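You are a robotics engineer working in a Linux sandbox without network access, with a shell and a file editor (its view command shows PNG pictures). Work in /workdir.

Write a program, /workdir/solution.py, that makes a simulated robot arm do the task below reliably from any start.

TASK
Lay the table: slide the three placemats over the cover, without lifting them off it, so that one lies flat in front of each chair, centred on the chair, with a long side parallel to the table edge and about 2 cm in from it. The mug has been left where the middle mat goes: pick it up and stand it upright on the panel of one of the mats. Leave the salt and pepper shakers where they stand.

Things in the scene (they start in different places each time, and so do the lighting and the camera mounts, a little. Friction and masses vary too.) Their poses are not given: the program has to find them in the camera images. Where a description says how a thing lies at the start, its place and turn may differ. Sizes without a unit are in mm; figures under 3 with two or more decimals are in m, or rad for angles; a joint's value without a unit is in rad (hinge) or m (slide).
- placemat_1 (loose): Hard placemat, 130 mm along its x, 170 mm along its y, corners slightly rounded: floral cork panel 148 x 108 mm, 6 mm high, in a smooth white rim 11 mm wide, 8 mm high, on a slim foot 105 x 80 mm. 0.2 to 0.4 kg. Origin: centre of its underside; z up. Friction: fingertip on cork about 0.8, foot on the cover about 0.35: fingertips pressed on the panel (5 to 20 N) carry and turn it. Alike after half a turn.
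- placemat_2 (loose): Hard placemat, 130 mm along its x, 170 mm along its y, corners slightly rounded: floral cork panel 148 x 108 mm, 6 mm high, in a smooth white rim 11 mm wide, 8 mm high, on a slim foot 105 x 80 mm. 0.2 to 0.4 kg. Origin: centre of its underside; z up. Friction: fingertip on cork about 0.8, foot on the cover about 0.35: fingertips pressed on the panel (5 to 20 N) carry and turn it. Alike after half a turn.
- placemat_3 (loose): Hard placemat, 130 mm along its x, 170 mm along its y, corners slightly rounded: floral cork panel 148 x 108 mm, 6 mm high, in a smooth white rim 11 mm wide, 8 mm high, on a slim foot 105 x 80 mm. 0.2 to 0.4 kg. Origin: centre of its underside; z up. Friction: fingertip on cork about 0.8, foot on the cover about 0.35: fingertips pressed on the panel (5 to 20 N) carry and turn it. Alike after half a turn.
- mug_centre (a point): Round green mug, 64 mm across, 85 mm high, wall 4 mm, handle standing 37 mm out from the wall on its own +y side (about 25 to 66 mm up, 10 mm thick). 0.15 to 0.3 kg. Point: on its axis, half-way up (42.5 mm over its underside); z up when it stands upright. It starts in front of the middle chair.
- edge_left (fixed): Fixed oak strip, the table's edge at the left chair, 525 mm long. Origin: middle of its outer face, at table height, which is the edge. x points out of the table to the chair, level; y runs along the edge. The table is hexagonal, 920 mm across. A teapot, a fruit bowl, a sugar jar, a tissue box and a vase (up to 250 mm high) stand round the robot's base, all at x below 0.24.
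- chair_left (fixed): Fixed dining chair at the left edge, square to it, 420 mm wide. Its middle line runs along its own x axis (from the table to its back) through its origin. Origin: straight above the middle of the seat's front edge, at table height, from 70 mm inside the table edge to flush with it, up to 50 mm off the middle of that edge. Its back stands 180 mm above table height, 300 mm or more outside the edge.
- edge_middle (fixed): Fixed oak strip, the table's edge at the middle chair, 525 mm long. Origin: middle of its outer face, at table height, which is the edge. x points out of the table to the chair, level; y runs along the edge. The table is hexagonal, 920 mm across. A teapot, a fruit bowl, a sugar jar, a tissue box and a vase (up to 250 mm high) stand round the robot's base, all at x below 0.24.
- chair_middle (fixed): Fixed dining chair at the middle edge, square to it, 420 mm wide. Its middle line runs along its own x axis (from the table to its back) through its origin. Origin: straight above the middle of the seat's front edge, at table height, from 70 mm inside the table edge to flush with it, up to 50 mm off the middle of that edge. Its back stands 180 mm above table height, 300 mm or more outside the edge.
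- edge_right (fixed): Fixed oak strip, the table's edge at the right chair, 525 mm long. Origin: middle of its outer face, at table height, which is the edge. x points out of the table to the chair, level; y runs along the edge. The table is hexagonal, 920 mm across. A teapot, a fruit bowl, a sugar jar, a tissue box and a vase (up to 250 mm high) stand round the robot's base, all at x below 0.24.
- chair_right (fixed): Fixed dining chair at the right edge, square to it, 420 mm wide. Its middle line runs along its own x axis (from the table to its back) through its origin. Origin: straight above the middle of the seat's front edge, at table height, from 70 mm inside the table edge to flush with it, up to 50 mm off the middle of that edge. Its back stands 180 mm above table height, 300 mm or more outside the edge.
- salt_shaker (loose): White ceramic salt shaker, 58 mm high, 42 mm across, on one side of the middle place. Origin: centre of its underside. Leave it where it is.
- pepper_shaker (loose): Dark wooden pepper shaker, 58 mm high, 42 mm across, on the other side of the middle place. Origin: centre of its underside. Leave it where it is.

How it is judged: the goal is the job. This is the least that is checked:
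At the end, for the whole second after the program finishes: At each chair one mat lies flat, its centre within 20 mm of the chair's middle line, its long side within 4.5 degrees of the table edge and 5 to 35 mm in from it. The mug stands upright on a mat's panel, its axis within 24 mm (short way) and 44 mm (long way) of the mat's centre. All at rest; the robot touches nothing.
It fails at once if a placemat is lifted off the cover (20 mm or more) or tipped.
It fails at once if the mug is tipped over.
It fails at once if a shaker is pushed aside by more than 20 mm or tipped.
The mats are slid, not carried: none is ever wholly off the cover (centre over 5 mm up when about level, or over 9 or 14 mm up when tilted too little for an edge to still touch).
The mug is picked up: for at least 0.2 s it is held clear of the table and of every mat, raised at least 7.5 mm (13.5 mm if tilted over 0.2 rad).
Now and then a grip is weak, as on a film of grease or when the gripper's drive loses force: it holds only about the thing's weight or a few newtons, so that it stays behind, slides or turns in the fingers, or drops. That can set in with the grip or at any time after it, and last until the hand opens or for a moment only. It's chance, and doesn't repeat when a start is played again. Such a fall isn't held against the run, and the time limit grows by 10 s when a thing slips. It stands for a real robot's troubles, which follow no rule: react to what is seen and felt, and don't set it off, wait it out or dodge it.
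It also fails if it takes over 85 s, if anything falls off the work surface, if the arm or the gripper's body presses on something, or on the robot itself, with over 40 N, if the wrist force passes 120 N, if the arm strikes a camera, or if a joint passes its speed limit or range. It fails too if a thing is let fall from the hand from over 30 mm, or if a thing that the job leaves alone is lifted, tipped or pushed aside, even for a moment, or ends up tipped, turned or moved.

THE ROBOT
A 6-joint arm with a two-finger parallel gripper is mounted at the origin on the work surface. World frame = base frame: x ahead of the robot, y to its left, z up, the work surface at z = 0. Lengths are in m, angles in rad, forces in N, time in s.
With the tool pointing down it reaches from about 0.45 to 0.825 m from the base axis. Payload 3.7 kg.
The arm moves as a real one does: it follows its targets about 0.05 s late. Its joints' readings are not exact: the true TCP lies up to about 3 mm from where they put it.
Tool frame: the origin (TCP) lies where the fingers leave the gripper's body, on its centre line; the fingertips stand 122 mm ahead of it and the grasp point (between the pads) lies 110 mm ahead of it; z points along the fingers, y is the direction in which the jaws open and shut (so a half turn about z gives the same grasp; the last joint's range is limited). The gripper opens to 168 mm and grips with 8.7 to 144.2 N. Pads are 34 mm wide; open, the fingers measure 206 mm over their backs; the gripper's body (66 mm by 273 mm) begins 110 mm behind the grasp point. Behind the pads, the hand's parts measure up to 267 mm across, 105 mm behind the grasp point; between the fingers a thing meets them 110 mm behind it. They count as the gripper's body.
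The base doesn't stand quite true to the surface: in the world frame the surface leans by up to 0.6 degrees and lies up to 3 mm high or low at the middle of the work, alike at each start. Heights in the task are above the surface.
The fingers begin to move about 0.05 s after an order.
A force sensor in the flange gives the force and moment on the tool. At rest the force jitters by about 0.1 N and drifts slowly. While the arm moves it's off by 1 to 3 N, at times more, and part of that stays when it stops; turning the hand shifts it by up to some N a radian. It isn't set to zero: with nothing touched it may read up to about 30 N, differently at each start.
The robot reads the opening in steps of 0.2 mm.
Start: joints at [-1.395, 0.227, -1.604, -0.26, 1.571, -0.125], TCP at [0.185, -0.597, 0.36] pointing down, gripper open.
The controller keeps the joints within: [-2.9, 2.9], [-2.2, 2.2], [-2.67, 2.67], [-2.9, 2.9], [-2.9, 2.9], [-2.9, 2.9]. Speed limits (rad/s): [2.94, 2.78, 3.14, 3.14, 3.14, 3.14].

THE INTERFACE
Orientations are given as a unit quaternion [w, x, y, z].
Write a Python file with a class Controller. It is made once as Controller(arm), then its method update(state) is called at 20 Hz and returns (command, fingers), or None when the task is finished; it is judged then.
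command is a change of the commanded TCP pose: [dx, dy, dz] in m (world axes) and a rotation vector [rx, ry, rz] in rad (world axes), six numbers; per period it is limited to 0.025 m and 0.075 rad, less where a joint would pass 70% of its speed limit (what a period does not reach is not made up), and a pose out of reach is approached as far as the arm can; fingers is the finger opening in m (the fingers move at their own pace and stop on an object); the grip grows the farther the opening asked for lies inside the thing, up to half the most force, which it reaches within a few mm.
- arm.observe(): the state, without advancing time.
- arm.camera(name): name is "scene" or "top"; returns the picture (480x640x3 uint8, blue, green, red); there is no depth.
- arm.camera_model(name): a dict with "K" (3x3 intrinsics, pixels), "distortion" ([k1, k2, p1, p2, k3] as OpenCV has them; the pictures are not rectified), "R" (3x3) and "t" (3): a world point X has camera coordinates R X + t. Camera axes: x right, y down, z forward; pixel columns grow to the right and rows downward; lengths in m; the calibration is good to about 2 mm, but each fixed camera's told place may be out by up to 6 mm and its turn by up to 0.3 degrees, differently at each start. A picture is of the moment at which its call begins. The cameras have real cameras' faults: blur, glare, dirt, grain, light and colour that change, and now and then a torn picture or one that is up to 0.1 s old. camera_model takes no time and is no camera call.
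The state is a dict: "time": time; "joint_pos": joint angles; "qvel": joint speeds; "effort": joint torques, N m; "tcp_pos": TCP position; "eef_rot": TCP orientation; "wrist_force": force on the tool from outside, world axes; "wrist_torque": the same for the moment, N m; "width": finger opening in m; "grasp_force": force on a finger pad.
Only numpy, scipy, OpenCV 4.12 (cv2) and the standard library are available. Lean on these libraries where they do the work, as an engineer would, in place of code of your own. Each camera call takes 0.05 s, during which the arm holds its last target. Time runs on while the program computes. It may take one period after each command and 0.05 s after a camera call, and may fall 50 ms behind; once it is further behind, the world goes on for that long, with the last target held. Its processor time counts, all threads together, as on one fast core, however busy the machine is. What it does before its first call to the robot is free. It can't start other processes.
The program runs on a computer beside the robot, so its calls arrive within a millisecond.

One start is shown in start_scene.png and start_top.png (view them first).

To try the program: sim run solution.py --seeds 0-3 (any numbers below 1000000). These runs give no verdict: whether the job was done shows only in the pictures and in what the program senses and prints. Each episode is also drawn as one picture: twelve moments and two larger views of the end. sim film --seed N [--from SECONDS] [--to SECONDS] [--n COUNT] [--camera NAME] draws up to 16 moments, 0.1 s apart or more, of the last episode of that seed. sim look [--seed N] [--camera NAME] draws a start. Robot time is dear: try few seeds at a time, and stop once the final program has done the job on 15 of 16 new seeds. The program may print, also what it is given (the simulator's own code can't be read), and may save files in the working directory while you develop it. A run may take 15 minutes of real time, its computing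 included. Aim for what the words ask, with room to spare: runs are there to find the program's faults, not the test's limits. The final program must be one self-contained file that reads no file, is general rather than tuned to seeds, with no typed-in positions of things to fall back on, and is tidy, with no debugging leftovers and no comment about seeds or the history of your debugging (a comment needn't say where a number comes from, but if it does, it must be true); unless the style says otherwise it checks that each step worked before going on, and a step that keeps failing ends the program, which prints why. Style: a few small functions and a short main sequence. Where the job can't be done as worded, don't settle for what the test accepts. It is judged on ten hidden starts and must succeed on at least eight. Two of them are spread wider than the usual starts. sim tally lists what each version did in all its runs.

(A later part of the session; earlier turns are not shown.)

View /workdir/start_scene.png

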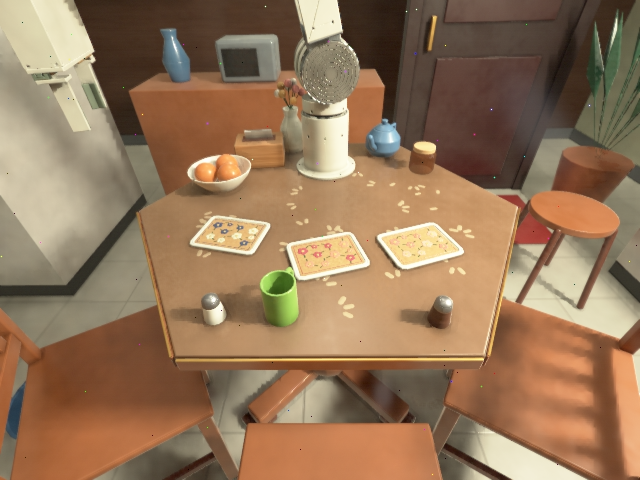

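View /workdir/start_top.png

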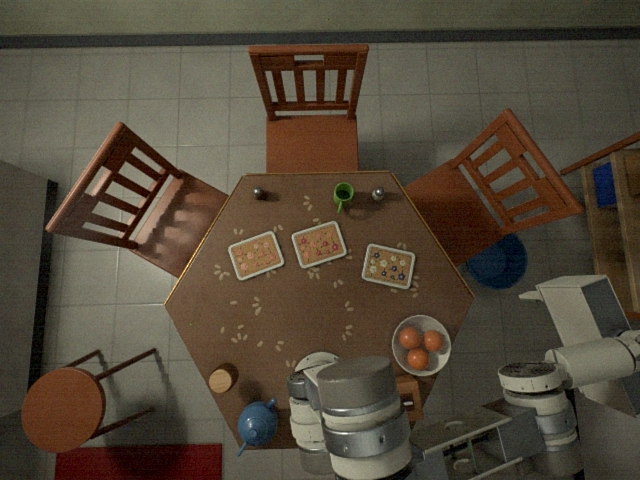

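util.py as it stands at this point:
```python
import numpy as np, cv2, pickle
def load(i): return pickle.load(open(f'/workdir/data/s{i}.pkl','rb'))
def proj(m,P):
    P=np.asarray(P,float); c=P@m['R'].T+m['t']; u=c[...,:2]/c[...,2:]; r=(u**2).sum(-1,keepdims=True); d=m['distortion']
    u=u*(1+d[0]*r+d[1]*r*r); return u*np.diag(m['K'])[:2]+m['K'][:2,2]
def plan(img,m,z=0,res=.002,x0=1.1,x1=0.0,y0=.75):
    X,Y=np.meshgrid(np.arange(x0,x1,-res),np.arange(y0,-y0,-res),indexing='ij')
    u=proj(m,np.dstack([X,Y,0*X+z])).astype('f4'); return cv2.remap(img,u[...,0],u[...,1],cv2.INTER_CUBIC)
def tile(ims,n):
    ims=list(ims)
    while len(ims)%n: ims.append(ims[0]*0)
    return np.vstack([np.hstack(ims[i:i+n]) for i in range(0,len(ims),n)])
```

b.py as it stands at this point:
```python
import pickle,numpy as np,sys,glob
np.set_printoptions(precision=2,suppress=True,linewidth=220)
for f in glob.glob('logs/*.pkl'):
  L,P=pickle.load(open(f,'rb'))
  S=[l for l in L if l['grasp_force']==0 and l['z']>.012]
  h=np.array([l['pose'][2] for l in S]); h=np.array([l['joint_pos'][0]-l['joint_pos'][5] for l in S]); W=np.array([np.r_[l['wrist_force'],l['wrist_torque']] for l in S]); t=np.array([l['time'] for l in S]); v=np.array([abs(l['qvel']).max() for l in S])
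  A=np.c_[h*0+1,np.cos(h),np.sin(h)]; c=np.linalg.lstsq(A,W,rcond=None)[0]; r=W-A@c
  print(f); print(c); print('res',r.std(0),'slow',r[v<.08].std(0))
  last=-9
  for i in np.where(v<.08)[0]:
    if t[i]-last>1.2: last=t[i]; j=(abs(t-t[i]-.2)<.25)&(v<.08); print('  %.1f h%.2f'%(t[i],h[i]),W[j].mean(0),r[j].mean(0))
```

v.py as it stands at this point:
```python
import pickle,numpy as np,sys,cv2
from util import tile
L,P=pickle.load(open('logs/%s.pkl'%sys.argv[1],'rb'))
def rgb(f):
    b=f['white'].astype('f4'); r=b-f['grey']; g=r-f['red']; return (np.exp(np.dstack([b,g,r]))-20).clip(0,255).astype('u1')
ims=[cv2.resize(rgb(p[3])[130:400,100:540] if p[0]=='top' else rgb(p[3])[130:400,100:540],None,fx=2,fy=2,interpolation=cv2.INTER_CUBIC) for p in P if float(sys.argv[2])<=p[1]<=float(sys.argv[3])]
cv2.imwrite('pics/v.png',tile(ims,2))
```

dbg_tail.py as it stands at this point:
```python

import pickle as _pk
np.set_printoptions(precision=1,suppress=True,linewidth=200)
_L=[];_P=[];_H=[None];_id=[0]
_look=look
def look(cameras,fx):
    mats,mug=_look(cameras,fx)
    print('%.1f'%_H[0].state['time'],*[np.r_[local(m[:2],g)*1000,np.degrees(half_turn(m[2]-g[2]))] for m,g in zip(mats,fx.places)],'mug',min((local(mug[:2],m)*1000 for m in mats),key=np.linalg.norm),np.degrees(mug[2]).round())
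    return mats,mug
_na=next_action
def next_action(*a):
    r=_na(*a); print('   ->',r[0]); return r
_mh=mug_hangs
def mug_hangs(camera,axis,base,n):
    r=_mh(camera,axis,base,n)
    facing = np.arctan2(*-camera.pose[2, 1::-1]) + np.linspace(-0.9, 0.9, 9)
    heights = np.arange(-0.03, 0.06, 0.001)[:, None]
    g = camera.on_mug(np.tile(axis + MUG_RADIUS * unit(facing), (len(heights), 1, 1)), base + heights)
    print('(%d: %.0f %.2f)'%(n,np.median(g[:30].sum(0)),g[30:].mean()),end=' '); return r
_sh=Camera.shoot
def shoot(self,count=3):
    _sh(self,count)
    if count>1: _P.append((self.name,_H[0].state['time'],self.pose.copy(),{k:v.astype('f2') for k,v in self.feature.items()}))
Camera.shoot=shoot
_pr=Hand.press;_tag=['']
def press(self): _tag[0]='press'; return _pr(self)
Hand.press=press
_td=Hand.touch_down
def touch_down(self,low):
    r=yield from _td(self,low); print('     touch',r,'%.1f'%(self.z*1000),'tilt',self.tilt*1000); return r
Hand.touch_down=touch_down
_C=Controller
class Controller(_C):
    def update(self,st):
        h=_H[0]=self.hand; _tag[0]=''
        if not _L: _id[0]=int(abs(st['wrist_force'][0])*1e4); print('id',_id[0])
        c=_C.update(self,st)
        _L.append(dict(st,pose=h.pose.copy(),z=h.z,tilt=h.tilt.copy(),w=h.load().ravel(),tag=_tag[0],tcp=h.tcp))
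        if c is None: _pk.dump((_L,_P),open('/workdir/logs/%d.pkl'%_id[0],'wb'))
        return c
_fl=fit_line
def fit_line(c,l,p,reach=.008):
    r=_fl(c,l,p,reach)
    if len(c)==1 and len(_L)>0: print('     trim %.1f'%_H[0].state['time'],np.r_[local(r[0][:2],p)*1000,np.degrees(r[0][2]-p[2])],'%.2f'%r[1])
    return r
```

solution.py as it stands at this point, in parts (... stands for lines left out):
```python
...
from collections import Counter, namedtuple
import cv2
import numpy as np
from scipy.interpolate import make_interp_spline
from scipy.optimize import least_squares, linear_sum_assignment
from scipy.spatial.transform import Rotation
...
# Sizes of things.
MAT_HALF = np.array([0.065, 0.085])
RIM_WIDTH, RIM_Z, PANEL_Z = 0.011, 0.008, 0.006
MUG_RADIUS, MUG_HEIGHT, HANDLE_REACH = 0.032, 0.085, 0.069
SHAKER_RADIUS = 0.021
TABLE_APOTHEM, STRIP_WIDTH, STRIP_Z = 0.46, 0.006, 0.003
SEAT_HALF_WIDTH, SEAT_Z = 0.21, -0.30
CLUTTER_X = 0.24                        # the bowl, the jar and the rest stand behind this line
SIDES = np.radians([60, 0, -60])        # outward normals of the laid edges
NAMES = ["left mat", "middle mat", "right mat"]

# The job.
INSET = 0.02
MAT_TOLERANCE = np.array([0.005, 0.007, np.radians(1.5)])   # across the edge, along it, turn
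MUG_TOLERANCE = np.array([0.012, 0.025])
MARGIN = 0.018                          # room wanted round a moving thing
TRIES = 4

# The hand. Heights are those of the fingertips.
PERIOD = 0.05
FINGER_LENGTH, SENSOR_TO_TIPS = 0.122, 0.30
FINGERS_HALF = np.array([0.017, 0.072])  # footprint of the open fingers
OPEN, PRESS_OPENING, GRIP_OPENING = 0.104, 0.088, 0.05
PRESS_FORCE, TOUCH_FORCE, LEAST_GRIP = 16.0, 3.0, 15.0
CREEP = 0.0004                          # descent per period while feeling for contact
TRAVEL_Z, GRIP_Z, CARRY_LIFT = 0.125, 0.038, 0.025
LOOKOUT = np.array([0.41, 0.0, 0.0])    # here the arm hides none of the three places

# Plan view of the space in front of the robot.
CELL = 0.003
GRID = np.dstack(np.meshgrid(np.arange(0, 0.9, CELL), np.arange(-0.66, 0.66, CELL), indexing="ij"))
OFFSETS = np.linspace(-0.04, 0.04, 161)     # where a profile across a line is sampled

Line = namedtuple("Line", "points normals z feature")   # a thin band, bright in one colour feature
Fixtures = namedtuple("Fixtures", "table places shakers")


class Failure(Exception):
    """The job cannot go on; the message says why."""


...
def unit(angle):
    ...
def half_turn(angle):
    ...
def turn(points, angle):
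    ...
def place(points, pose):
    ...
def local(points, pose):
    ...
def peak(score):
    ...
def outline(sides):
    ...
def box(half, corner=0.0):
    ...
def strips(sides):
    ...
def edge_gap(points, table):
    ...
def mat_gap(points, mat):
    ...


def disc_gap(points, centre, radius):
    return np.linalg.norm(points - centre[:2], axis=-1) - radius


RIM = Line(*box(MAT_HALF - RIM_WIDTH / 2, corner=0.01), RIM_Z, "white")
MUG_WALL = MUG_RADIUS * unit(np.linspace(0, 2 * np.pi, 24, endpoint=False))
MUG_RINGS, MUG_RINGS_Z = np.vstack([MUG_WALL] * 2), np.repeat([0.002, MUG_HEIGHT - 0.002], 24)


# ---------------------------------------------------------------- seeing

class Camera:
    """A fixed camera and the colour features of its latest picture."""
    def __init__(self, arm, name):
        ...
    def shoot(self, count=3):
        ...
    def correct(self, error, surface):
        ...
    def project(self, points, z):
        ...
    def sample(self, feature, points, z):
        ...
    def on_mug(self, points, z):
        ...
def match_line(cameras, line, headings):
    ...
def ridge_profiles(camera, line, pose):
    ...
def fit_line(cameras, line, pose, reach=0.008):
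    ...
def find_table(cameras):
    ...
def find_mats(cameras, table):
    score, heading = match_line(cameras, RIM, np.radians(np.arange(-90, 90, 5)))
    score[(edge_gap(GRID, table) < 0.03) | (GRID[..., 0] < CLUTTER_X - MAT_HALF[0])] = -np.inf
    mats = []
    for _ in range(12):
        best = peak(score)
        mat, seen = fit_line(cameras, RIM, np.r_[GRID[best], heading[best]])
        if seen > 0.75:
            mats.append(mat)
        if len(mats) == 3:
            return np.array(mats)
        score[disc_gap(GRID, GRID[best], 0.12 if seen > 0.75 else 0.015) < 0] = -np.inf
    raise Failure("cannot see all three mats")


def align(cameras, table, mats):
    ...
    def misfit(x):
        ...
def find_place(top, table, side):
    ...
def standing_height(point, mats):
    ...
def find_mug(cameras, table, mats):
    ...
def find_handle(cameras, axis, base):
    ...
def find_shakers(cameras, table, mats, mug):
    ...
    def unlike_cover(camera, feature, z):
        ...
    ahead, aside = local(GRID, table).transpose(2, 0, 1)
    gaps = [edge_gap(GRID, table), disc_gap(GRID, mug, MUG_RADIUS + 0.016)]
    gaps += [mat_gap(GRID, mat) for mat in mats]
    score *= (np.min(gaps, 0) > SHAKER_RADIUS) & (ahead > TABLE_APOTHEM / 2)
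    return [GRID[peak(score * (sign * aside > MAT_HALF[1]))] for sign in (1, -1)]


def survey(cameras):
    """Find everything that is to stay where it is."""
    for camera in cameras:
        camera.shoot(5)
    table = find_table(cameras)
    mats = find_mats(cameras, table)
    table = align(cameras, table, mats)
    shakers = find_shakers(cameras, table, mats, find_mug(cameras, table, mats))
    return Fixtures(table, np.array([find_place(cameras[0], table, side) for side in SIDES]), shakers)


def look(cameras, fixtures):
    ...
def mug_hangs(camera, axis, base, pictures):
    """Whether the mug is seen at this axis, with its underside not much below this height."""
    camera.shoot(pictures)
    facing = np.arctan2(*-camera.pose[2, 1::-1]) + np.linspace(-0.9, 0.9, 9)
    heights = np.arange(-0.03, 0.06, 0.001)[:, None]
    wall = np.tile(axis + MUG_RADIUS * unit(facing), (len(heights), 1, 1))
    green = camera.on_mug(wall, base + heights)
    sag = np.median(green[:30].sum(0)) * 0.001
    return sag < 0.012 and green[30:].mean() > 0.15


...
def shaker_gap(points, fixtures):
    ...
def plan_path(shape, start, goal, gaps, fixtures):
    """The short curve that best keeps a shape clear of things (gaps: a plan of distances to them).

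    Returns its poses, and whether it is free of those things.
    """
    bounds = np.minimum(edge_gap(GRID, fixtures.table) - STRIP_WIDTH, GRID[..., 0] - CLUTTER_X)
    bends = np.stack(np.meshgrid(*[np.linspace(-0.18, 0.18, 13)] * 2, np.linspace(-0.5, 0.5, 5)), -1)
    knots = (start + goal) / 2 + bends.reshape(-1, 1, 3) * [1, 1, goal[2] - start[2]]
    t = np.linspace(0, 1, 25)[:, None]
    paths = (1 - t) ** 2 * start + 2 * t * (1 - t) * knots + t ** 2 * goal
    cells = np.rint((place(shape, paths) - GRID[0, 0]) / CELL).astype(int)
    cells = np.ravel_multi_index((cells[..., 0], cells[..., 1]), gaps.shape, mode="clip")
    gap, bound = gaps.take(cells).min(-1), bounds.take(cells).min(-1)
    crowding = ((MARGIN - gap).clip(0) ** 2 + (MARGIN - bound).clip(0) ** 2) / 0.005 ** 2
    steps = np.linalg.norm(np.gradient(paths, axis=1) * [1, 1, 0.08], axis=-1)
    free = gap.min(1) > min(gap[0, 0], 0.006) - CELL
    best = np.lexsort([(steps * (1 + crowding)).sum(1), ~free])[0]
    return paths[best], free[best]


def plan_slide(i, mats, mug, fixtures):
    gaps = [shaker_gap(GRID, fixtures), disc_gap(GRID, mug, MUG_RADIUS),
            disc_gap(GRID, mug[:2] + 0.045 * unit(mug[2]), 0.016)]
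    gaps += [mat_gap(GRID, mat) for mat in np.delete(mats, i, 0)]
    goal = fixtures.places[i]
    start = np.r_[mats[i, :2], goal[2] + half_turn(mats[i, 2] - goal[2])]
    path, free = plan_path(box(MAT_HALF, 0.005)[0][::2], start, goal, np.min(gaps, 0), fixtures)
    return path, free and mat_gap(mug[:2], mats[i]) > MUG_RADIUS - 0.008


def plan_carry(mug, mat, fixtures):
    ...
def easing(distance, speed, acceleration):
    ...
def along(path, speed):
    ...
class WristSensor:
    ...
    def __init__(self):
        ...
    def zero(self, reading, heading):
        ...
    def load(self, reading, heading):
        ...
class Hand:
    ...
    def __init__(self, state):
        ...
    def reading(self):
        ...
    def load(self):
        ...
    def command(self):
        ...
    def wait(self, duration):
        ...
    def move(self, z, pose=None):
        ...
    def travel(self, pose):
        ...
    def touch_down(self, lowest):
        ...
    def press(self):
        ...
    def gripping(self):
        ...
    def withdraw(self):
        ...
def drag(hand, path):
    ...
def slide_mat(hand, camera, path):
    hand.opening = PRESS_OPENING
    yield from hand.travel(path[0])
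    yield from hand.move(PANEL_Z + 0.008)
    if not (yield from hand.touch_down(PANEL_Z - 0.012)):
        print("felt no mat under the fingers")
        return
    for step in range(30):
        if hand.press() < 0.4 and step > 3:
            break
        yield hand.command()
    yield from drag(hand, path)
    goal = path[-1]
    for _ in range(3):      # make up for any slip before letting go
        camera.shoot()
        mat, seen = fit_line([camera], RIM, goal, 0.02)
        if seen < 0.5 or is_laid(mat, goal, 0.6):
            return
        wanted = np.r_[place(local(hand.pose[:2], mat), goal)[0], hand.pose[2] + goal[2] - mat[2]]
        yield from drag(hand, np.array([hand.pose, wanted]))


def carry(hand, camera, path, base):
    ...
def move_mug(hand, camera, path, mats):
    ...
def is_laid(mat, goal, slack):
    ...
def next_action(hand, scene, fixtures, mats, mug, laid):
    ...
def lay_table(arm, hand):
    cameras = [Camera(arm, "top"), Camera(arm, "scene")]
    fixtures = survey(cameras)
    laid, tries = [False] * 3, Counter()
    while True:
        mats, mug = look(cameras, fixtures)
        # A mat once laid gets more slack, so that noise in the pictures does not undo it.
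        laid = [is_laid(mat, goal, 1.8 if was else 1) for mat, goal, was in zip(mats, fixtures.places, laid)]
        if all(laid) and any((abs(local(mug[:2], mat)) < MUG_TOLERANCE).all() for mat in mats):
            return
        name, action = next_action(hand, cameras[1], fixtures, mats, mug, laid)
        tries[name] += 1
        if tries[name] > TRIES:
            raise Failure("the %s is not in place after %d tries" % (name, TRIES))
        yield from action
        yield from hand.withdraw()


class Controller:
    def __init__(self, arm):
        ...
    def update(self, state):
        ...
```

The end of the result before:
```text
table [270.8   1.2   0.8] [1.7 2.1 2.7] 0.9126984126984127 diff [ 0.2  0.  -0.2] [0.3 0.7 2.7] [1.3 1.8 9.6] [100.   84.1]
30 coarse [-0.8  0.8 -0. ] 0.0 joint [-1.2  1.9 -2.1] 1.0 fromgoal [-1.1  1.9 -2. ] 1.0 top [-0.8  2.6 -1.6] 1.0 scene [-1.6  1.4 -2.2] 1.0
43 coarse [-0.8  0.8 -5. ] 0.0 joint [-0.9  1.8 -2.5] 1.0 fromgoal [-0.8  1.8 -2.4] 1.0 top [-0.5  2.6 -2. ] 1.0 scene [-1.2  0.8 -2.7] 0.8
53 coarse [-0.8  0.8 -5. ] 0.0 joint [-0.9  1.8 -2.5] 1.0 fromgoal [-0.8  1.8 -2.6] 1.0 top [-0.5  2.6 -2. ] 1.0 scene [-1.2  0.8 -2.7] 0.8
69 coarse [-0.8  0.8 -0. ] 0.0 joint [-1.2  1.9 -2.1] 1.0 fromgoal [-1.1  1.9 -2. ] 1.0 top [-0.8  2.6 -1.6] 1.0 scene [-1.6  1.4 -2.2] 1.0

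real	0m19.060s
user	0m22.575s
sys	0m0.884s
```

```bash
cd /workdir; cat > c2.py <<'E'
import pickle,sys,glob
from solution import *
from util import load
np.set_printoptions(precision=2,suppress=True,linewidth=200)
class A:
    def __init__(s,d): s.d=d; s.i=0
    def camera_model(s,n): return s.d[n+'_m']
    def camera(s,n): s.i+=1; return s.d[n][s.i%4]
a=A(load(0)); C=[Camera(a,n) for n in ('top','scene')]
def tri(u,v):
    M=[];b=[]
    for c,p in zip(C,(u,v)):
        P=c.K@c.pose
        for k in (0,1): r=p[k]*P[2]-P[k]; M.append(r[:3]); b.append(-r[3])
    return np.linalg.lstsq(np.array(M),np.array(b),rcond=None)[0]
print('jar lid',tri((209,360),(438,147))*1e3,'orange centre',tri((403,318),(233,161))*1e3)
R=[]
for k in range(14):
    a=A(load(k)); C=[Camera(a,n) for n in ('top','scene')]; fx=survey(C); R+=list(np.linalg.norm(look(C,fx)[0][:,:2],axis=1))
print(np.sort(R)[:8]*1e3)
for f in glob.glob('logs/*.pkl'):
 L,P=pickle.load(open(f,'rb'))
 for i,p in enumerate(P[:-1]):
  if p[0]=='top' and p[1]>5:
    for c,q in zip(C,P[i:i+2]): c.pose=q[2]; c.feature={k:v.astype('f4') for k,v in q[3].items()}
    sc,h=match_line(C,RIM,np.radians(np.arange(-90,90,5))); sc[(edge_gap(GRID,fx.table)<.03)|(GRID[...,0]<.175)]=-99; o=[]
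    for _ in range(6):
        b=peak(sc); m,s=fit_line(C,RIM,np.r_[GRID[b],h[b]]); o.append((sc[b],s)); sc[disc_gap(GRID,GRID[b],.12 if s>.75 and len(o)<4 else .015)<0]=-99
    print(f,round(p[1]),*np.array(o).T)
E
python3 c2.py
```

```text
jar lid [120.49 329.5   89.91] orange centre [ 236.05 -244.89   91.55]
[424.94 429.38 430.9  435.   437.51 438.46 439.35 443.56]
logs/80105.pkl 15 [21.23 18.3  14.18  6.88  6.88  6.83] [1.   1.   1.   0.54 0.56 0.52]
logs/80105.pkl 28 [21.15 19.83 14.68  8.47  8.02  7.31] [1.   1.   1.   0.45 0.45 0.43]
logs/80105.pkl 43 [20.07 18.65 16.24  8.58  8.35  7.67] [1.   1.   1.   0.49 0.41 0.45]
logs/80105.pkl 53 [22.31 19.91 18.59  8.4   8.32  7.55] [1.   1.   1.   0.45 0.44 0.44]
logs/42402.pkl 16 [23.51 23.36 16.23  8.9   8.78  8.15] [1.   1.   1.   0.55 0.48 0.44]
logs/42402.pkl 30 [23.51 22.32 16.3   9.02  8.81  8.78] [1.   1.   1.   0.54 0.41 0.49]
logs/42402.pkl 43 [23.54 20.8  15.99  8.91  8.72  8.22] [1.   1.   1.   0.55 0.49 0.44]
logs/42402.pkl 53 [23.51 22.2  20.85  8.95  8.91  8.12] [1.   1.   1.   0.5  0.54 0.46]
logs/42402.pkl 69 [23.54 22.33 19.72  8.96  8.88  8.73] [1.   1.   1.   0.55 0.5  0.41]
logs/71564.pkl 13 [23.13 22.21 17.96  7.79  7.44  7.42] [1.   1.   1.   0.54 0.38 0.52]
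logs/71564.pkl 23 [23.14 22.07 18.03  8.27  7.77  7.38] [1.   1.   1.   0.5  0.52 0.38]
logs/71564.pkl 34 [22.17 22.15 18.07  8.35  8.06  8.01] [1.   1.   1.   0.5  0.52 0.44]
logs/71564.pkl 47 [22.06 20.38 18.06  8.23  8.11  7.94] [1.   1.   1.   0.48 0.51 0.43]
logs/71564.pkl 55 [22.13 22.1  20.34  8.2   8.02  7.92] [1.   1.   1.   0.5  0.54 0.4 ]
logs/177481.pkl 15 [22.91 22.58 17.86  8.1   7.67  7.66] [1.   1.   1.   0.52 0.45 0.51]
logs/177481.pkl 24 [22.94 22.64 17.84  8.36  7.81  7.52] [1.   1.   1.   0.51 0.52 0.48]
logs/177481.pkl 38 [23.01 22.11 17.59  9.23  9.22  8.9 ] [1.  1.  1.  0.5 0.5 0.5]
logs/177481.pkl 49 [22.95 22.12 21.02  9.29  8.95  8.9 ] [1.   1.   1.   0.49 0.51 0.5 ]
logs/177481.pkl 60 [23.1  22.07 19.4   9.18  8.98  8.91] [1.   1.   0.94 0.48 0.49 0.48]
logs/35462.pkl 14 [22.26 22.25 17.69  8.93  8.44  8.3 ] [1.   1.   1.   0.52 0.46 0.4 ]
logs/35462.pkl 24 [22.22 22.17 17.59  9.07  8.61  8.52] [1.   1.   1.   0.57 0.5  0.46]
logs/35462.pkl 37 [22.42 22.13 17.39  9.7   8.36  8.3 ] [1.   1.   1.   0.52 0.52 0.51]
logs/35462.pkl 50 [22.22 19.51 17.53  9.81  8.32  8.31] [1.   1.   1.   0.55 0.55 0.45]
logs/35462.pkl 61 [22.86 22.44 19.76  9.19  8.43  8.34] [1.   1.   1.   0.52 0.54 0.48]
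```

```bash
cd /workdir; python3 - <<'E'
s=open('solution.py').read()
def rep(a,b):
    global s
    assert s.count(a)==1,a
    s=s.replace(a,b)
def cut(a,b,new):
    global s
    i=s.index(a); j=s.index(b,i); s=s[:i]+new+s[j:]
cut('    for _ in range(12):','def align','''    for _ in range(3):
        mat, seen = fit_line(cameras, RIM, np.r_[GRID[peak(score)], heading[peak(score)]])
        if seen < 0.65:
            raise Failure("cannot see all three mats")
        score[disc_gap(GRID, mat, 0.12) < 0] = -np.inf
        mats.append(mat)
    return np.array(mats)


''')
rep("np.radians(1.5)])","np.radians(2)])")
rep("is_laid(mat, goal, 0.6)","is_laid(mat, goal, 0.5)")
rep("1.8 if was","1.6 if was")
rep("0.104, 0.088, 0.05","0.096, 0.088, 0.05")
rep("[0.017, 0.072]","[0.017, 0.068]")
rep("LOOKOUT = np.array([0.41, 0.0, 0.0])    #","INNER_REACH = 0.41\nLOOKOUT = np.array([INNER_REACH, 0, 0])  #")
rep('''    crowding = ((MARGIN - gap).clip(0) ** 2 + (MARGIN - bound).clip(0) ** 2) / 0.005 ** 2
''','''    lacking = np.array([MARGIN - gap, MARGIN - bound, INNER_REACH + MARGIN - np.hypot(*paths.T[:2]).T])
    crowding = ((lacking.clip(0) / 0.005) ** 2).sum(0)
''')
rep('''    hand.opening = PRESS_OPENING
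''','''    """Press on the mat's middle, or as near to it as the arm reaches, and take it along a path."""
    goal, radius = path[-1], np.hypot(*path[0, :2])
    spot = local(path[:1, :2] * max(1, INNER_REACH / radius), path[0])
    path = np.c_[place(spot, path)[:, 0], path[:, 2]]
    hand.opening = PRESS_OPENING
''')
rep("    goal = path[-1]\n","")
open('solution.py','w').write(s)
E
python3 - <<'E'
import cv2
from util import *
d=load(0); ims=[]
for z in (.03,.05,.07,.09):
  for c in('top','scene'): ims.append(plan(np.median(d[c],0).astype('u1'),d[c+'_m'],z,.001,.35,.0,.5)[:,650:])
cv2.imwrite('pics/v.png',tile(ims[::2]+ims[1::2],4))
E
cat solution.py dbg_tail.py > dbg.py; sim run dbg.py --seeds 0-2 | sed 's/(1: [0-9] 0\.[5-9].) //g'; sim run dbg.py --seeds 8| sed 's/(1: [0-9] 0\.[5-9].) //g'
```

View /workdir/pics/v.png

```text
seed 0: ran (57.55 s, 1.9 s of it while the program computed)
  peaks (forces smoothed over 0.04 s; joint_speed as a share of its limit): {'wrist_N': 26.73, 'joint_speed': 0.36}
  printed:
    id 78470
    0.0 [-23.7  68.5 -84.3] [-194.9   95.9   18.5] [-142.8   -3.9   79.1] mug [ 143.1 -231.7] 148.0
       -> right mat
         touch True 1.2 tilt [0. 0. 0.]
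         trim 12.1 [-4.7  2.3 -0.2] 0.85
         trim 13.0 [-0.2  0.8  0. ] 0.87
    16.2 [-23.9  68.4 -84.3] [-194.9   95.9   18.5] [-0.1  0.2  0.7] mug [ 143.2 -231.7] 148.0
       -> left mat
         touch True 2.8 tilt [-12.2   9.    0. ]
         trim 27.1 [ 3.2 -3.3  0. ] 0.87
         trim 28.0 [ 0.4 -1.7  0. ] 0.83
    31.2 [-0.1  0.6 -0.6] [-194.9   96.1   18.5] [-0.1  0.2  0.7] mug [ 142.8 -232. ] 148.0
       -> mug
         touch True 45.8 tilt [-4.5  9.   0. ]
    45.0 [-0.1  0.6 -0.6] [-195.1   95.9   18.5] [-0.2  0.   0.5] mug [-2.8  0.9] 148.0
       -> middle mat
         touch True 1.6 tilt [-4.5  9.   0. ]
         trim 53.2 [1.1 0.  0. ] 0.94
    55.7 [-0.3  0.5 -0.6] [-0.5  0.6 -0.1] [-0.4  0.1  0.5] mug [-2.7  1.1] 148.0
    the table is laid
seed 1: ran (54.68 s, 1.78 s of it while the program computed)
  peaks (forces smoothed over 0.04 s; joint_speed as a share of its limit): {'wrist_N': 22.62, 'joint_speed': 0.32}
  printed:
    id 23085
    0.0 [-144.7  -33.1  -68.9] [-207.   -31.2   12.8] [-88.2 -80.   41.1] mug [141.  -38.2] 280.0
       -> right mat
         touch True 1.2 tilt [0. 0. 0.]
         trim 10.6 [-9.2 -0.4  0. ] 0.82
         trim 11.5 [0.1 1.2 0.5] 0.82
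    14.8 [-144.7  -33.1  -68.9] [-206.7  -31.    13.2] [-0.5  0.8  0.7] mug [140.2 -39.1] 280.0
       -> left mat
         touch True 2.4 tilt [-9.4  8.2  0. ]
         trim 23.6 [-1.8 -8.1  0. ] 0.90
         trim 24.6 [ 1.  -0.3  0.2] 0.87
    27.9 [ 1.3  0.1 -0.5] [-206.7  -30.8   13.2] [-0.5  0.8  0.7] mug [139.9 -39. ] 280.0
       -> mug
         touch True 45.0 tilt [0.7 8.1 0. ]
    41.6 [ 1.3  0.1 -0.5] [-207.1  -30.8   13.2] [-0.   0.8  1.1] mug [-0.6  6.7] 280.0
       -> middle mat
         touch True 1.6 tilt [0.7 8.1 0. ]
         trim 49.5 [-3.9 -2.2  0.5] 0.89
         trim 50.3 [ 0.6  0.6 -0.5] 0.89
    52.8 [ 1.3  0.1 -0.5] [ 0.3  1.6 -1.1] [-0.   0.8  1.1] mug [-0.5  6.9] 280.0
    the table is laid
seed 2: ran (54.01 s, 1.81 s of it while the program computed)
  peaks (forces smoothed over 0.04 s; joint_speed as a share of its limit): {'wrist_N': 22.41, 'joint_speed': 0.32}
  printed:
    id 5853
    0.0 [-100.9   67.   -36.1] [-117.3  -81.    -3.4] [-88.  -12.4  52.2] mug [137.9  21.7] 116.0
       -> right mat
         touch True 1.2 tilt [0. 0. 0.]
         trim 10.5 [-10.7   4.9   0.5] 0.87
         trim 11.5 [0.  0.4 0. ] 0.90
    14.9 [-100.9   67.   -36.1] [-117.5  -81.3   -3. ] [ 0.6 -1.6  1.1] mug [138.4  21.1] 116.0
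       -> left mat
         touch True 2.8 tilt [-12.    9.7   0. ]
         trim 22.9 [-2.2 -5.1  0. ] 0.85
         trim 23.9 [-0.6 -2.3  0. ] 0.95
    27.2 [-0.5  1.5 -0.6] [-117.4  -81.3   -3.2] [ 0.6 -1.6  1.1] mug [138.   21.5] 116.0
       -> mug
    (1: 10 0.70)      touch True 45.8 tilt [-8.9 12.5  0. ]
    41.8 [-0.5  1.5 -0.6] [-117.3  -81.5   -3.4] [ 0.6 -1.6  1.1] mug [-2.5  7.9] 112.0
       -> middle mat
         touch True 0.8 tilt [-8.9 12.5  0. ]
         trim 49.6 [-0.6 -3.3 -0.5] 0.91
    52.1 [-0.5  1.5 -0.6] [-0.6 -2.4 -0.6] [ 0.6 -1.6  1.1] mug [-2.4  8.2] 116.0
    the table is laid
seed 0 drawn, picture: /workdir/pics/film_26_0.png
seed 1 drawn, picture: /workdir/pics/film_26_1.png
seed 2 drawn, picture: /workdir/pics/film_26_2.png
3 run
seed 8: ran (59.01 s, 1.71 s of it while the program computed)
  peaks (forces smoothed over 0.04 s; joint_speed as a share of its limit): {'wrist_N': 29.01, 'joint_speed': 0.32}
  printed:
    id 2782
    0.0 [-69.5  79.  -72.8] [-214.3 -125.3  -16.5] [ -34.6 -139.8   81.1] mug [129.8  84.8] 112.0
       -> right mat
         touch True 1.2 tilt [0. 0. 0.]
         trim 11.6 [-9.5  7.6  0.3] 0.83
         trim 12.8 [-1.   3.4  0. ] 0.88
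    16.1 [-69.5  79.  -72.8] [-214.3 -124.9  -15.6] [-1.   2.5  0.7] mug [131.3  82.3] 112.0
       -> left mat
         touch True 2.8 tilt [-5.7 14.4  0. ]
         trim 26.0 [-7.  -7.9  0. ] 0.83
         trim 27.1 [-1.  -3.8  0. ] 0.87
         trim 27.9 [0.4 0.  0. ] 0.90
    31.3 [ 0.8  2.5 -0. ] [-214.5 -124.7  -15.6] [-1.   2.5  0.7] mug [131.6  82.2] 112.0
       -> mug
         touch True 45.0 tilt [-10.2  14.8   0. ]
    45.1 [ 0.8  2.5 -0. ] [-214.5 -125.5  -16.3] [-0.8  2.4  0.7] mug [-2.2  7.4] 112.0
       -> middle mat
         touch True 1.6 tilt [-10.2  14.8   0. ]
         trim 53.8 [-1.7 -5.6 -1.4] 0.91
         trim 54.7 [ 0.6 -1.5  0.3] 0.93
    57.2 [ 0.8  2.5 -0. ] [ 0.6 -0.5  0.5] [-0.8  2.4  0.7] mug [-2.2  7.5] 112.0
    the table is laid
seed 8 drawn, picture: /workdir/pics/film_27_8.png
1 run
```

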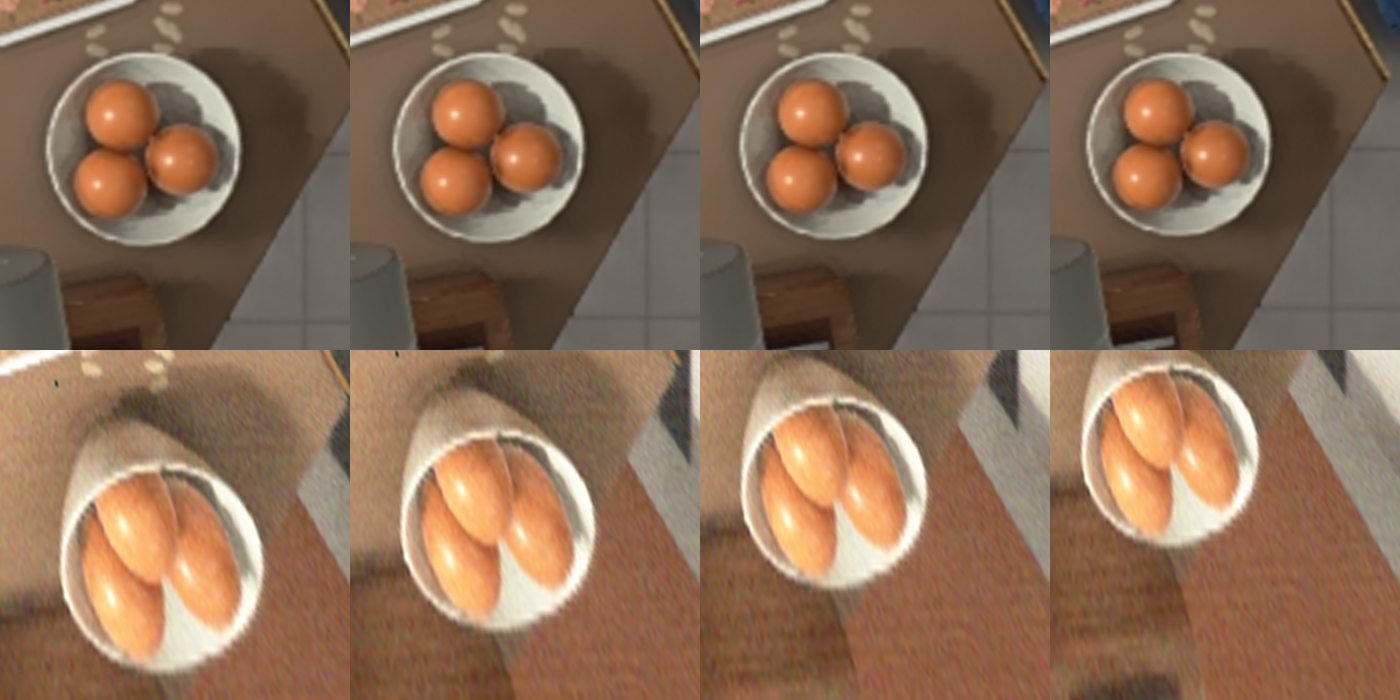

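```bash
cd /workdir; python3 - <<'E'
s=open('solution.py').read()
def rep(a,b):
    global s
    assert s.count(a)==1,a
    s=s.replace(a,b)
rep('''CLUTTER_X = 0.24                        # the bowl, the jar and the rest stand behind this line
''','''BOWL_RADIUS, BOWL_HEIGHT, BOWL_FOOT = 0.092, 0.07, 0.07
CLUTTER_X = 0.24                        # the things round the base have their centres behind this line
''')
rep('"table places shakers"','"table places shakers bowl"')
rep('''MUG_WALL = MUG_RADIUS * unit(np.linspace(0, 2 * np.pi, 24, endpoint=False))
''','''CIRCLE = unit(np.linspace(0, 2 * np.pi, 96, endpoint=False))
BOWL_RIM = Line(BOWL_RADIUS * CIRCLE, CIRCLE, BOWL_HEIGHT, "white")
MUG_WALL = MUG_RADIUS * CIRCLE[::4]
''')
rep('''def survey(''','''def find_bowl(cameras, table):
    """The fruit bowl is wide enough to stand out into the way of a mat."""
    score, _ = match_line(cameras, BOWL_RIM, np.zeros(1))
    return GRID[peak(score * (GRID[..., 0] < CLUTTER_X + 0.04) * (edge_gap(GRID, table) > 0))]


def survey(''')
rep('''    return Fixtures(table, np.array([find_place(cameras[0], table, side) for side in SIDES]), shakers)
''','''    places = np.array([find_place(cameras[0], table, side) for side in SIDES])
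    return Fixtures(table, places, shakers, find_bowl(cameras, table))
''')
rep('''    gaps = [shaker_gap(GRID, fixtures), disc_gap(GRID, mug, MUG_RADIUS),
            disc_gap(GRID, mug[:2] + 0.045 * unit(mug[2]), 0.016)]
''','''    handle = mug[:2] + 0.045 * unit(mug[2])
    gaps = [shaker_gap(GRID, fixtures), disc_gap(GRID, fixtures.bowl, BOWL_FOOT),
            disc_gap(GRID, mug, MUG_RADIUS), disc_gap(GRID, handle, 0.016)]
''')
open('solution.py','w').write(s)
t=open('t2.py').read()
t=t.replace("    out=[]\n","""    out=[]; cv2.circle(im,tuple(px(fx.bowl)[0].tolist()),46,(0,140,255),2)
    sc=match_line(C,BOWL_RIM,np.zeros(1))[0]* (GRID[..., 0] < CLUTTER_X + 0.04); print('   bowl',fx.bowl.round(3),sc.max().round(1),sc[disc_gap(GRID,fx.bowl,.04)>0].max().round(1),'goal gap %.3f'%(mat_gap(fx.bowl,fx.places[2])-BOWL_FOOT),'start gap %.3f'%(mat_gap(fx.bowl,mats[2])-BOWL_FOOT),'shaker gap %.3f'%min(mat_gap(s,g)-.021 for s in fx.shakers for g in fx.places))
""")
open('t2.py','w').write(t)
E
python3 t2.py
```

View /workdir/pics/plans.png

```text
   bowl [ 0.216 -0.279] 10.7 3.4 goal gap 0.071 start gap 0.051 shaker gap 0.097
0 152 [True, True, True, True] 1.49 0.27 0.45
   bowl [ 0.177 -0.33 ] 6.6 3.7 goal gap 0.118 start gap 0.020 shaker gap 0.072
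1 280 [True, True, True, True] 1.33 0.30 0.50
   bowl [ 0.147 -0.303] 7.5 3.2 goal gap 0.110 start gap 0.088 shaker gap 0.093
2 116 [True, True, True, True] 1.33 0.31 0.48
   bowl [ 0.18  -0.315] 8.6 3.8 goal gap 0.090 start gap 0.104 shaker gap 0.098
3 0 [True, True, True, True] 1.29 0.28 0.54
   bowl [ 0.192 -0.339] 9.7 4.2 goal gap 0.093 start gap 0.050 shaker gap 0.090
4 180 [True, True, True, True] 1.12 0.28 0.41
   bowl [ 0.261 -0.351] 9.2 3.3 goal gap 0.008 start gap 0.011 shaker gap 0.094
5 328 [True, True, True, True] 1.08 0.28 0.40
   bowl [ 0.156 -0.318] 6.1 4.0 goal gap 0.126 start gap 0.093 shaker gap 0.061
6 264 [True, True, True, True] 1.11 0.27 0.40
   bowl [ 0.165 -0.327] 6.9 3.8 goal gap 0.091 start gap 0.104 shaker gap 0.101
7 268 [True, True, True, True] 1.13 0.28 0.42
   bowl [ 0.168 -0.309] 7.0 4.0 goal gap 0.108 start gap -0.015 shaker gap 0.082
8 112 [True, True, True, True] 1.44 0.31 0.48
   bowl [ 0.15 -0.33] 5.2 3.9 goal gap 0.155 start gap 0.056 shaker gap 0.070
9 236 [True, True, True, True] 1.27 0.28 0.41
   bowl [ 0.138 -0.324] 8.1 3.7 goal gap 0.158 start gap 0.085 shaker gap 0.079
10 28 [True, True, True, True] 1.26 0.27 0.41
   bowl [ 0.129 -0.336] 9.1 4.5 goal gap 0.114 start gap 0.042 shaker gap 0.073
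11 140 [True, True, True, True] 1.12 0.41 0.39
   bowl [ 0.186 -0.309] 7.5 3.6 goal gap 0.094 start gap 0.039 shaker gap 0.079
12 308 [True, True, True, True] 1.09 0.33 0.38
   bowl [ 0.159 -0.33 ] 7.3 3.6 goal gap 0.115 start gap 0.030 shaker gap 0.090
13 80 [True, True, True, True] 0.99 0.27 0.40
```

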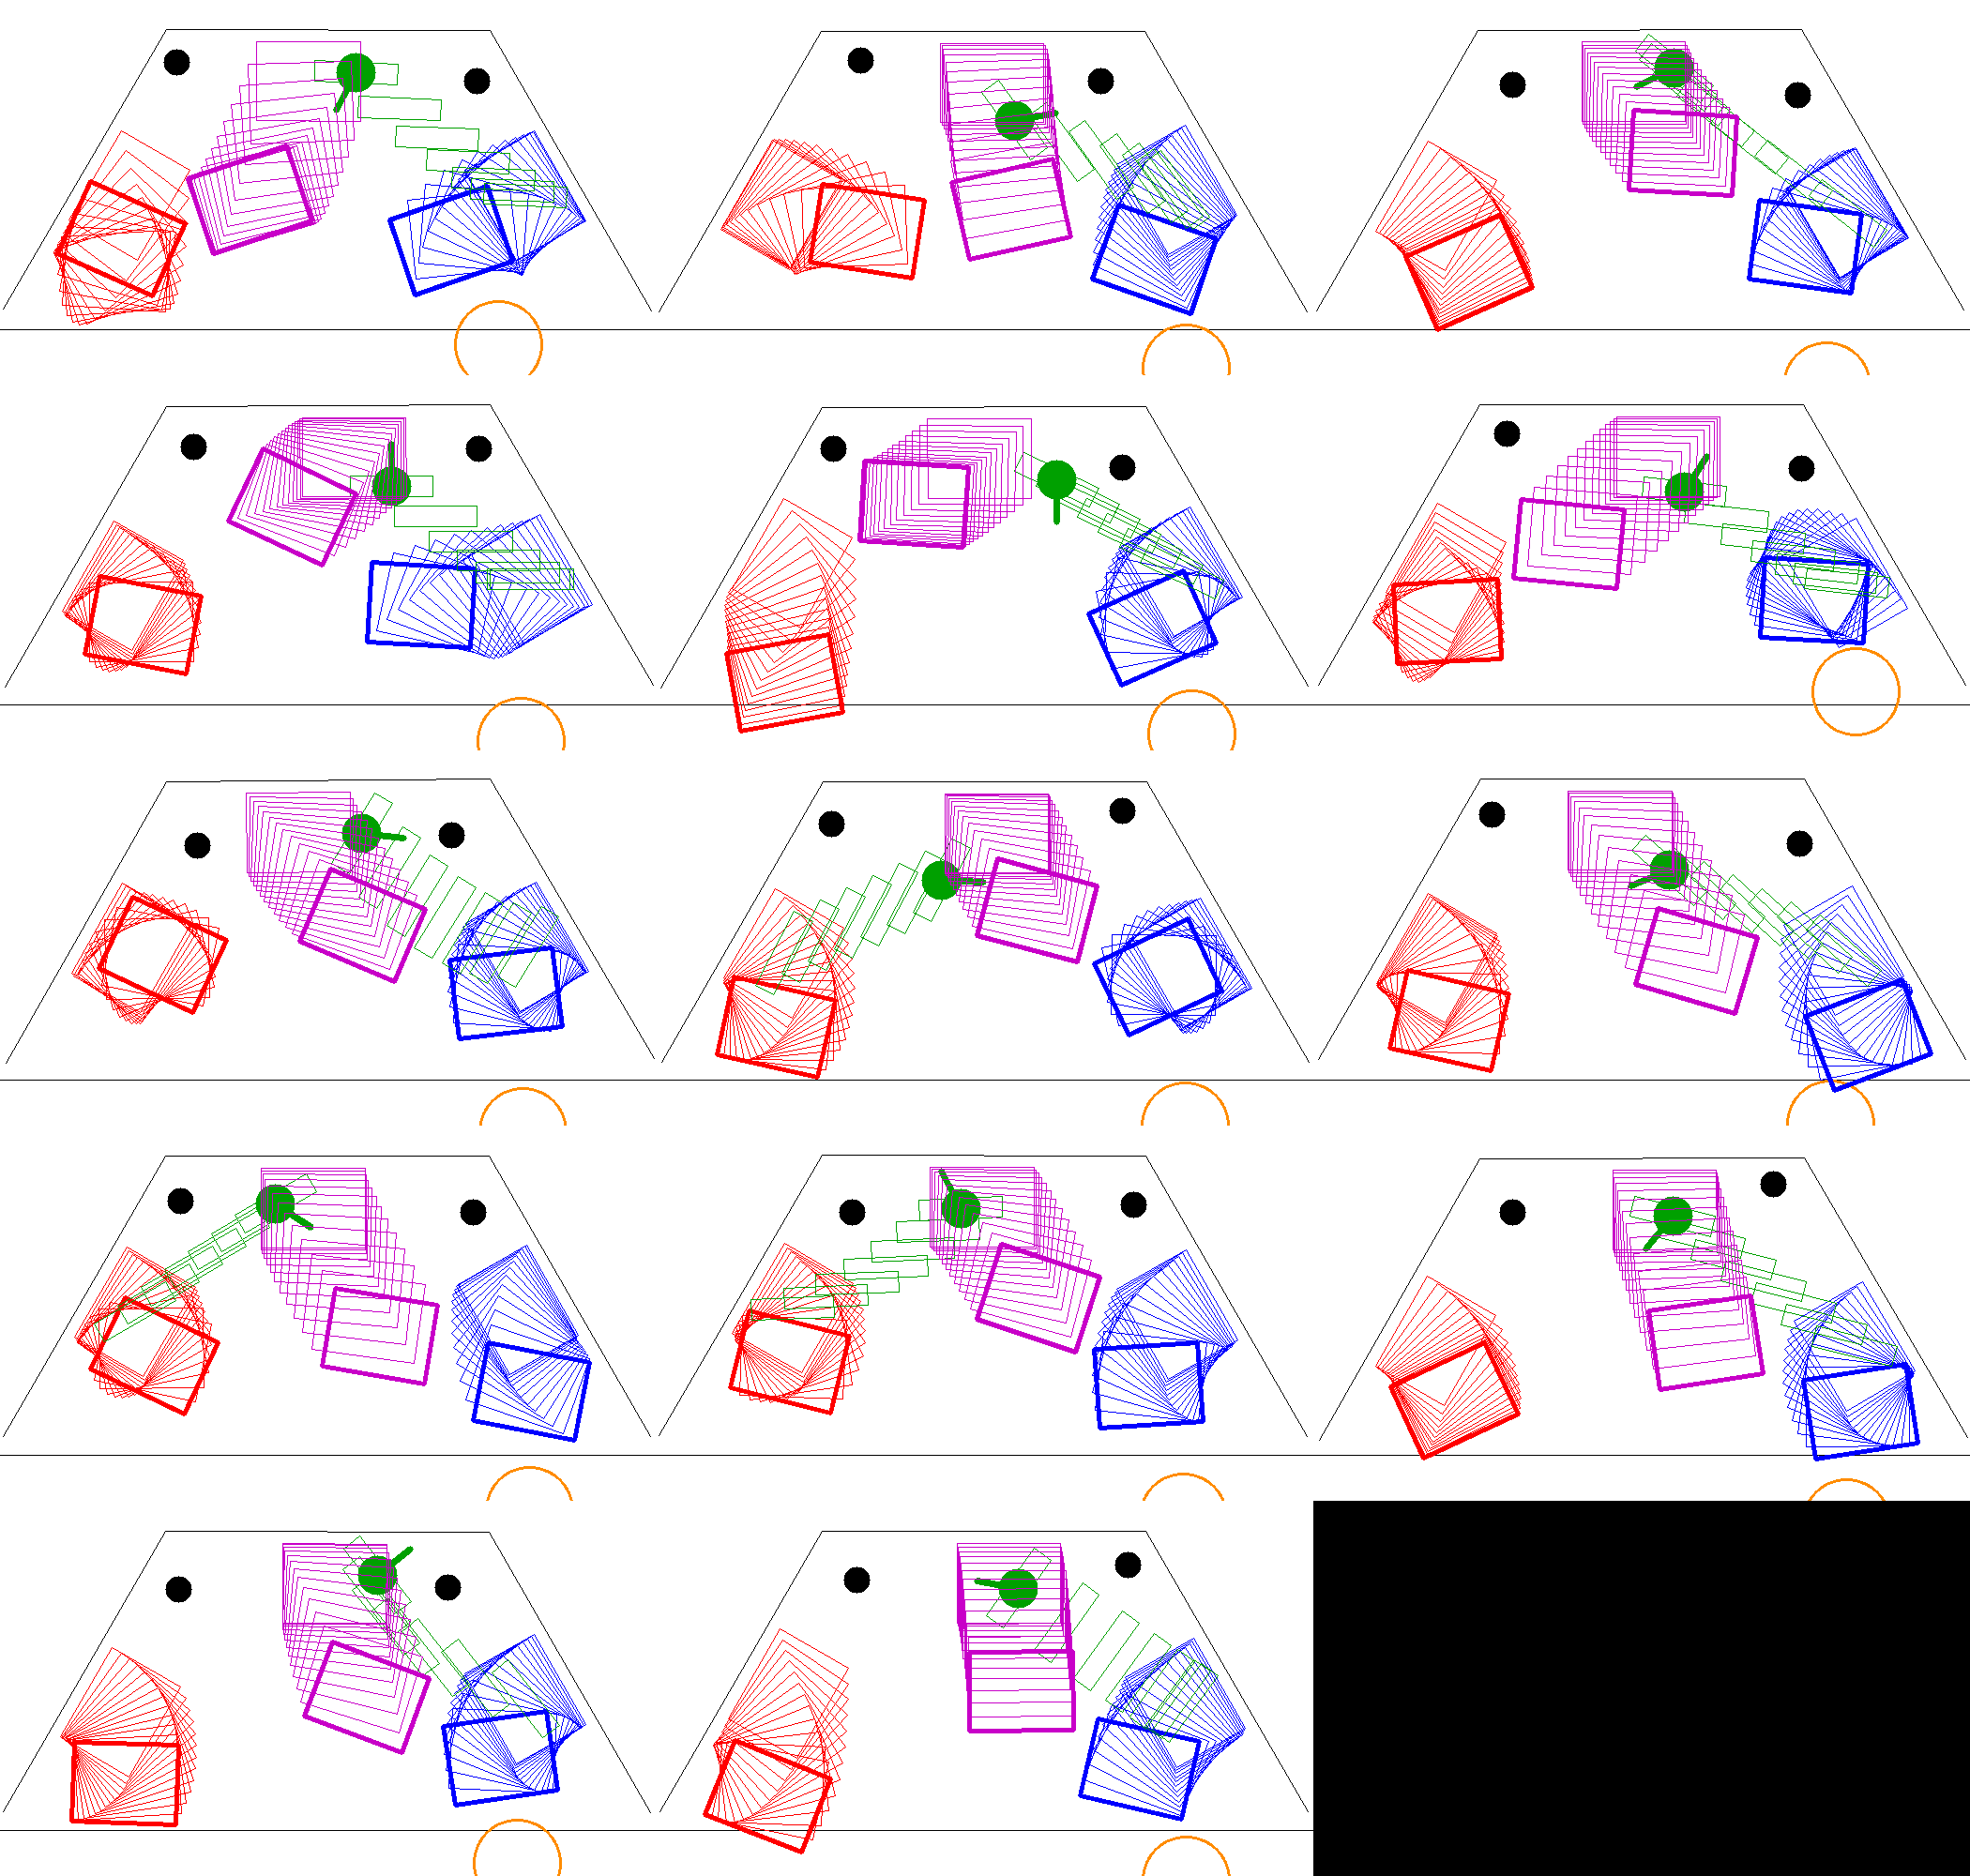

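```bash
cd /workdir; python3 - <<'E'
s=open('solution.py').read()
def rep(a,b):
    global s
    assert s.count(a)==1,a
    s=s.replace(a,b)
rep('''    gaps = [shaker_gap(GRID, fixtures), disc_gap(GRID, fixtures.bowl, BOWL_FOOT),
            disc_gap(GRID, mug, MUG_RADIUS), disc_gap(GRID, handle, 0.016)]
''','''    gaps = [shaker_gap(GRID, fixtures), disc_gap(GRID, mug, MUG_RADIUS), disc_gap(GRID, handle, 0.016)]
''')
rep('''    bounds = np.minimum(edge_gap(GRID, fixtures.table) - STRIP_WIDTH, GRID[..., 0] - CLUTTER_X)
''','''    bounds = np.min([edge_gap(GRID, fixtures.table) - STRIP_WIDTH, GRID[..., 0] - CLUTTER_X,
                     disc_gap(GRID, fixtures.bowl, BOWL_FOOT)], 0)
''')
rep("CLUTTER_X + 0.04)","CLUTTER_X + BOWL_RADIUS)")
rep("# the things round the base have their centres behind this line","# the things round the robot's base stand behind this line")
rep("0.096, 0.088, 0.05","0.104, 0.088, 0.05")
rep("[0.017, 0.068]","[0.017, 0.072]")
rep("sag < 0.012","sag < 0.016")
open('solution.py','w').write(s)
t=open('dbg_tail.py').read()
t=t.replace("np.median(g[:30].sum(0))","np.median(g[:42].sum(0))-12")
open('dbg_tail.py','w').write(t)
E
cat > slip_tail.py <<'E'
_carry=carry;_n=[0]
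def carry(hand,camera,path,base):
    _n[0]+=1; g=_carry(hand,camera,path,base); k=0
    while True:
        k+=1
        if _n[0]==1 and k==WHEN: hand.opening=0.0655; hand.gripping=lambda:True; print('LOOSEN',hand.state['time'])
        try: c=next(g)
        except StopIteration as e:
            hand.__dict__.pop('gripping',None); print('carry end',hand.state['time']); return e.value
        yield c
E
(cat solution.py dbg_tail.py slip_tail.py; echo WHEN=18) > slip.py; sim run slip.py --seeds 9;(cat solution.py dbg_tail.py slip_tail.py; echo WHEN=33) > slip.py; sim run slip.py --seeds 12
```

```text
seed 9: ran (74.79 s, 1.99 s of it while the program computed)
  peaks (forces smoothed over 0.04 s; joint_speed as a share of its limit): {'wrist_N': 27.14, 'joint_speed': 0.36}
  printed:
    id 79341
    0.0 [-63.5  45.5 -85.5] [-209.9 -108.5   -9.4] [ -47.8 -127.9   48.7] mug [186.  203.7] 236.0
       -> right mat
         touch True 1.2 tilt [0. 0. 0.]
         trim 10.3 [-7.7 -0.   0. ] 0.82
         trim 11.2 [-0.2  0.8  0. ] 0.83
    14.5 [-63.5  45.5 -85.5] [-209.7 -108.5   -9.6] [-1.  -0.1  0.6] mug [185.4 204.4] 236.0
       -> left mat
         touch True 2.4 tilt [-8.1  9.2  0. ]
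         trim 24.2 [ 1.7 -4.1  0. ] 0.83
         trim 25.1 [ 0.4 -2.1  0. ] 0.82
    28.4 [-0.1 -1.  -0.5] [-209.7 -108.5   -9.6] [-1.  -0.1  0.6] mug [185.3 204.4] 236.0
       -> mug
    no firm grip on the mug
    34.8 [-0.1 -1.  -0.5] [-209.7 -108.5   -9.6] [-1.  -0.1  0.6] mug [183.8 205.3] 248.0
       -> mug
    (1: -3 0.75) (1: -2 0.77) (1: -3 0.77) LOOSEN 40.0833
    (1: -2 0.77) (1: 16 0.66) (1: 19 0.70) (3: 17 0.75) carry end 41.1333
    the mug slipped
         touch False 29.8 tilt [-3.7  9.3  0. ]
    48.6 [-0.1 -1.  -0.5] [-209.4 -108.5   -9.6] [-1.  -0.1  0.6] mug [ -85.5 -199.3] 260.0
       -> mug
    (1: -3 0.70) (1: -1 0.71) (1: -2 0.71) (1: -1 0.70) (1: -1 0.69) (1: 0 0.71) (1: 1 0.69) (1: 3 0.66) (1: 4 0.65) carry end 55.925
         touch True 47.0 tilt [-3.7  9.3  0. ]
    61.5 [-0.1 -1.  -0.5] [-209.7 -108.5   -9.6] [-1.  -0.1  0.6] mug [-0.6  1.8] 272.0
       -> middle mat
         touch True 1.2 tilt [-3.7  9.3  0. ]
         trim 69.5 [-0.6 -3.9  0. ] 0.93
         trim 70.5 [ 0.4 -1.7  0.2] 0.91
    73.0 [-0.1 -1.  -0.5] [-0.1 -0.3 -0.7] [-1.  -0.1  0.6] mug [-0.4  1.8] 272.0
    the table is laid
seed 9 drawn, picture: /workdir/pics/film_28_9.png
1 run
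seed 12: ran (69.55 s, 2.05 s of it while the program computed)
  peaks (forces smoothed over 0.04 s; joint_speed as a share of its limit): {'wrist_N': 28.9, 'joint_speed': 0.31}
  printed:
    id 60786
    0.0 [-65.5  97.8 -61.5] [-186.2  -53.4  -20.4] [-83.4 -64.3  68.7] mug [193.6  54.3] 308.0
       -> right mat
         touch True 1.2 tilt [0. 0. 0.]
         trim 11.3 [-13.8   1.5   3.2] 0.78
         trim 12.4 [-0.6  1.6  0.3] 0.84
    15.8 [-65.4  97.6 -61.7] [-186.   -53.9  -20.2] [-1.   1.   0.2] mug [193.4  54. ] 308.0
       -> left mat
         touch True 3.2 tilt [-9.3 10.3  0. ]
         trim 25.7 [-4.  -4.2 -0.5] 0.82
         trim 26.7 [-1.1 -2.6  0. ] 0.82
    30.0 [-1.  -1.3 -0.4] [-186.2  -53.6  -20.4] [-1.   1.   0.2] mug [193.5  54.5] 308.0
       -> mug
    (1: -0 0.71) (1: 1 0.69) (1: 1 0.72) (1: 1 0.69) (1: 2 0.70) (1: 3 0.74) LOOSEN 36.1833
    (1: 25 0.69) (3: 25 0.70) carry end 36.6833
    the mug slipped
         touch False 29.8 tilt [-8.2 13.3  0. ]
    44.2 [-1.  -1.3 -0.4] [-186.   -53.9  -20.2] [-1.   1.   0.2] mug [113.  -24.4] 312.0
       -> middle mat
         touch True 1.2 tilt [-8.2 13.3  0. ]
         trim 53.4 [-0.5 -2.2  0. ] 0.88
    55.9 [-1.  -1.3 -0.4] [-0.6 -2.4 -0.4] [-1.   1.   0.2] mug [ -87.6 -114.1] 312.0
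       -> mug
    (1: 2 0.92) (1: 3 0.91) (1: 3 0.93) (1: 1 0.94) (1: -0 0.96) (1: -1 0.96) (1: 0 0.94) (1: -0 0.96) carry end 62.375
         touch True 45.0 tilt [-3.3 10.8  0. ]
    67.7 [-1.2 -1.4 -0.2] [-0.1 -1.9 -0.2] [-1.   1.   0.2] mug [1.  2.1] 308.0
    the table is laid
seed 12 drawn, picture: /workdir/pics/film_29_12.png
1 run
```

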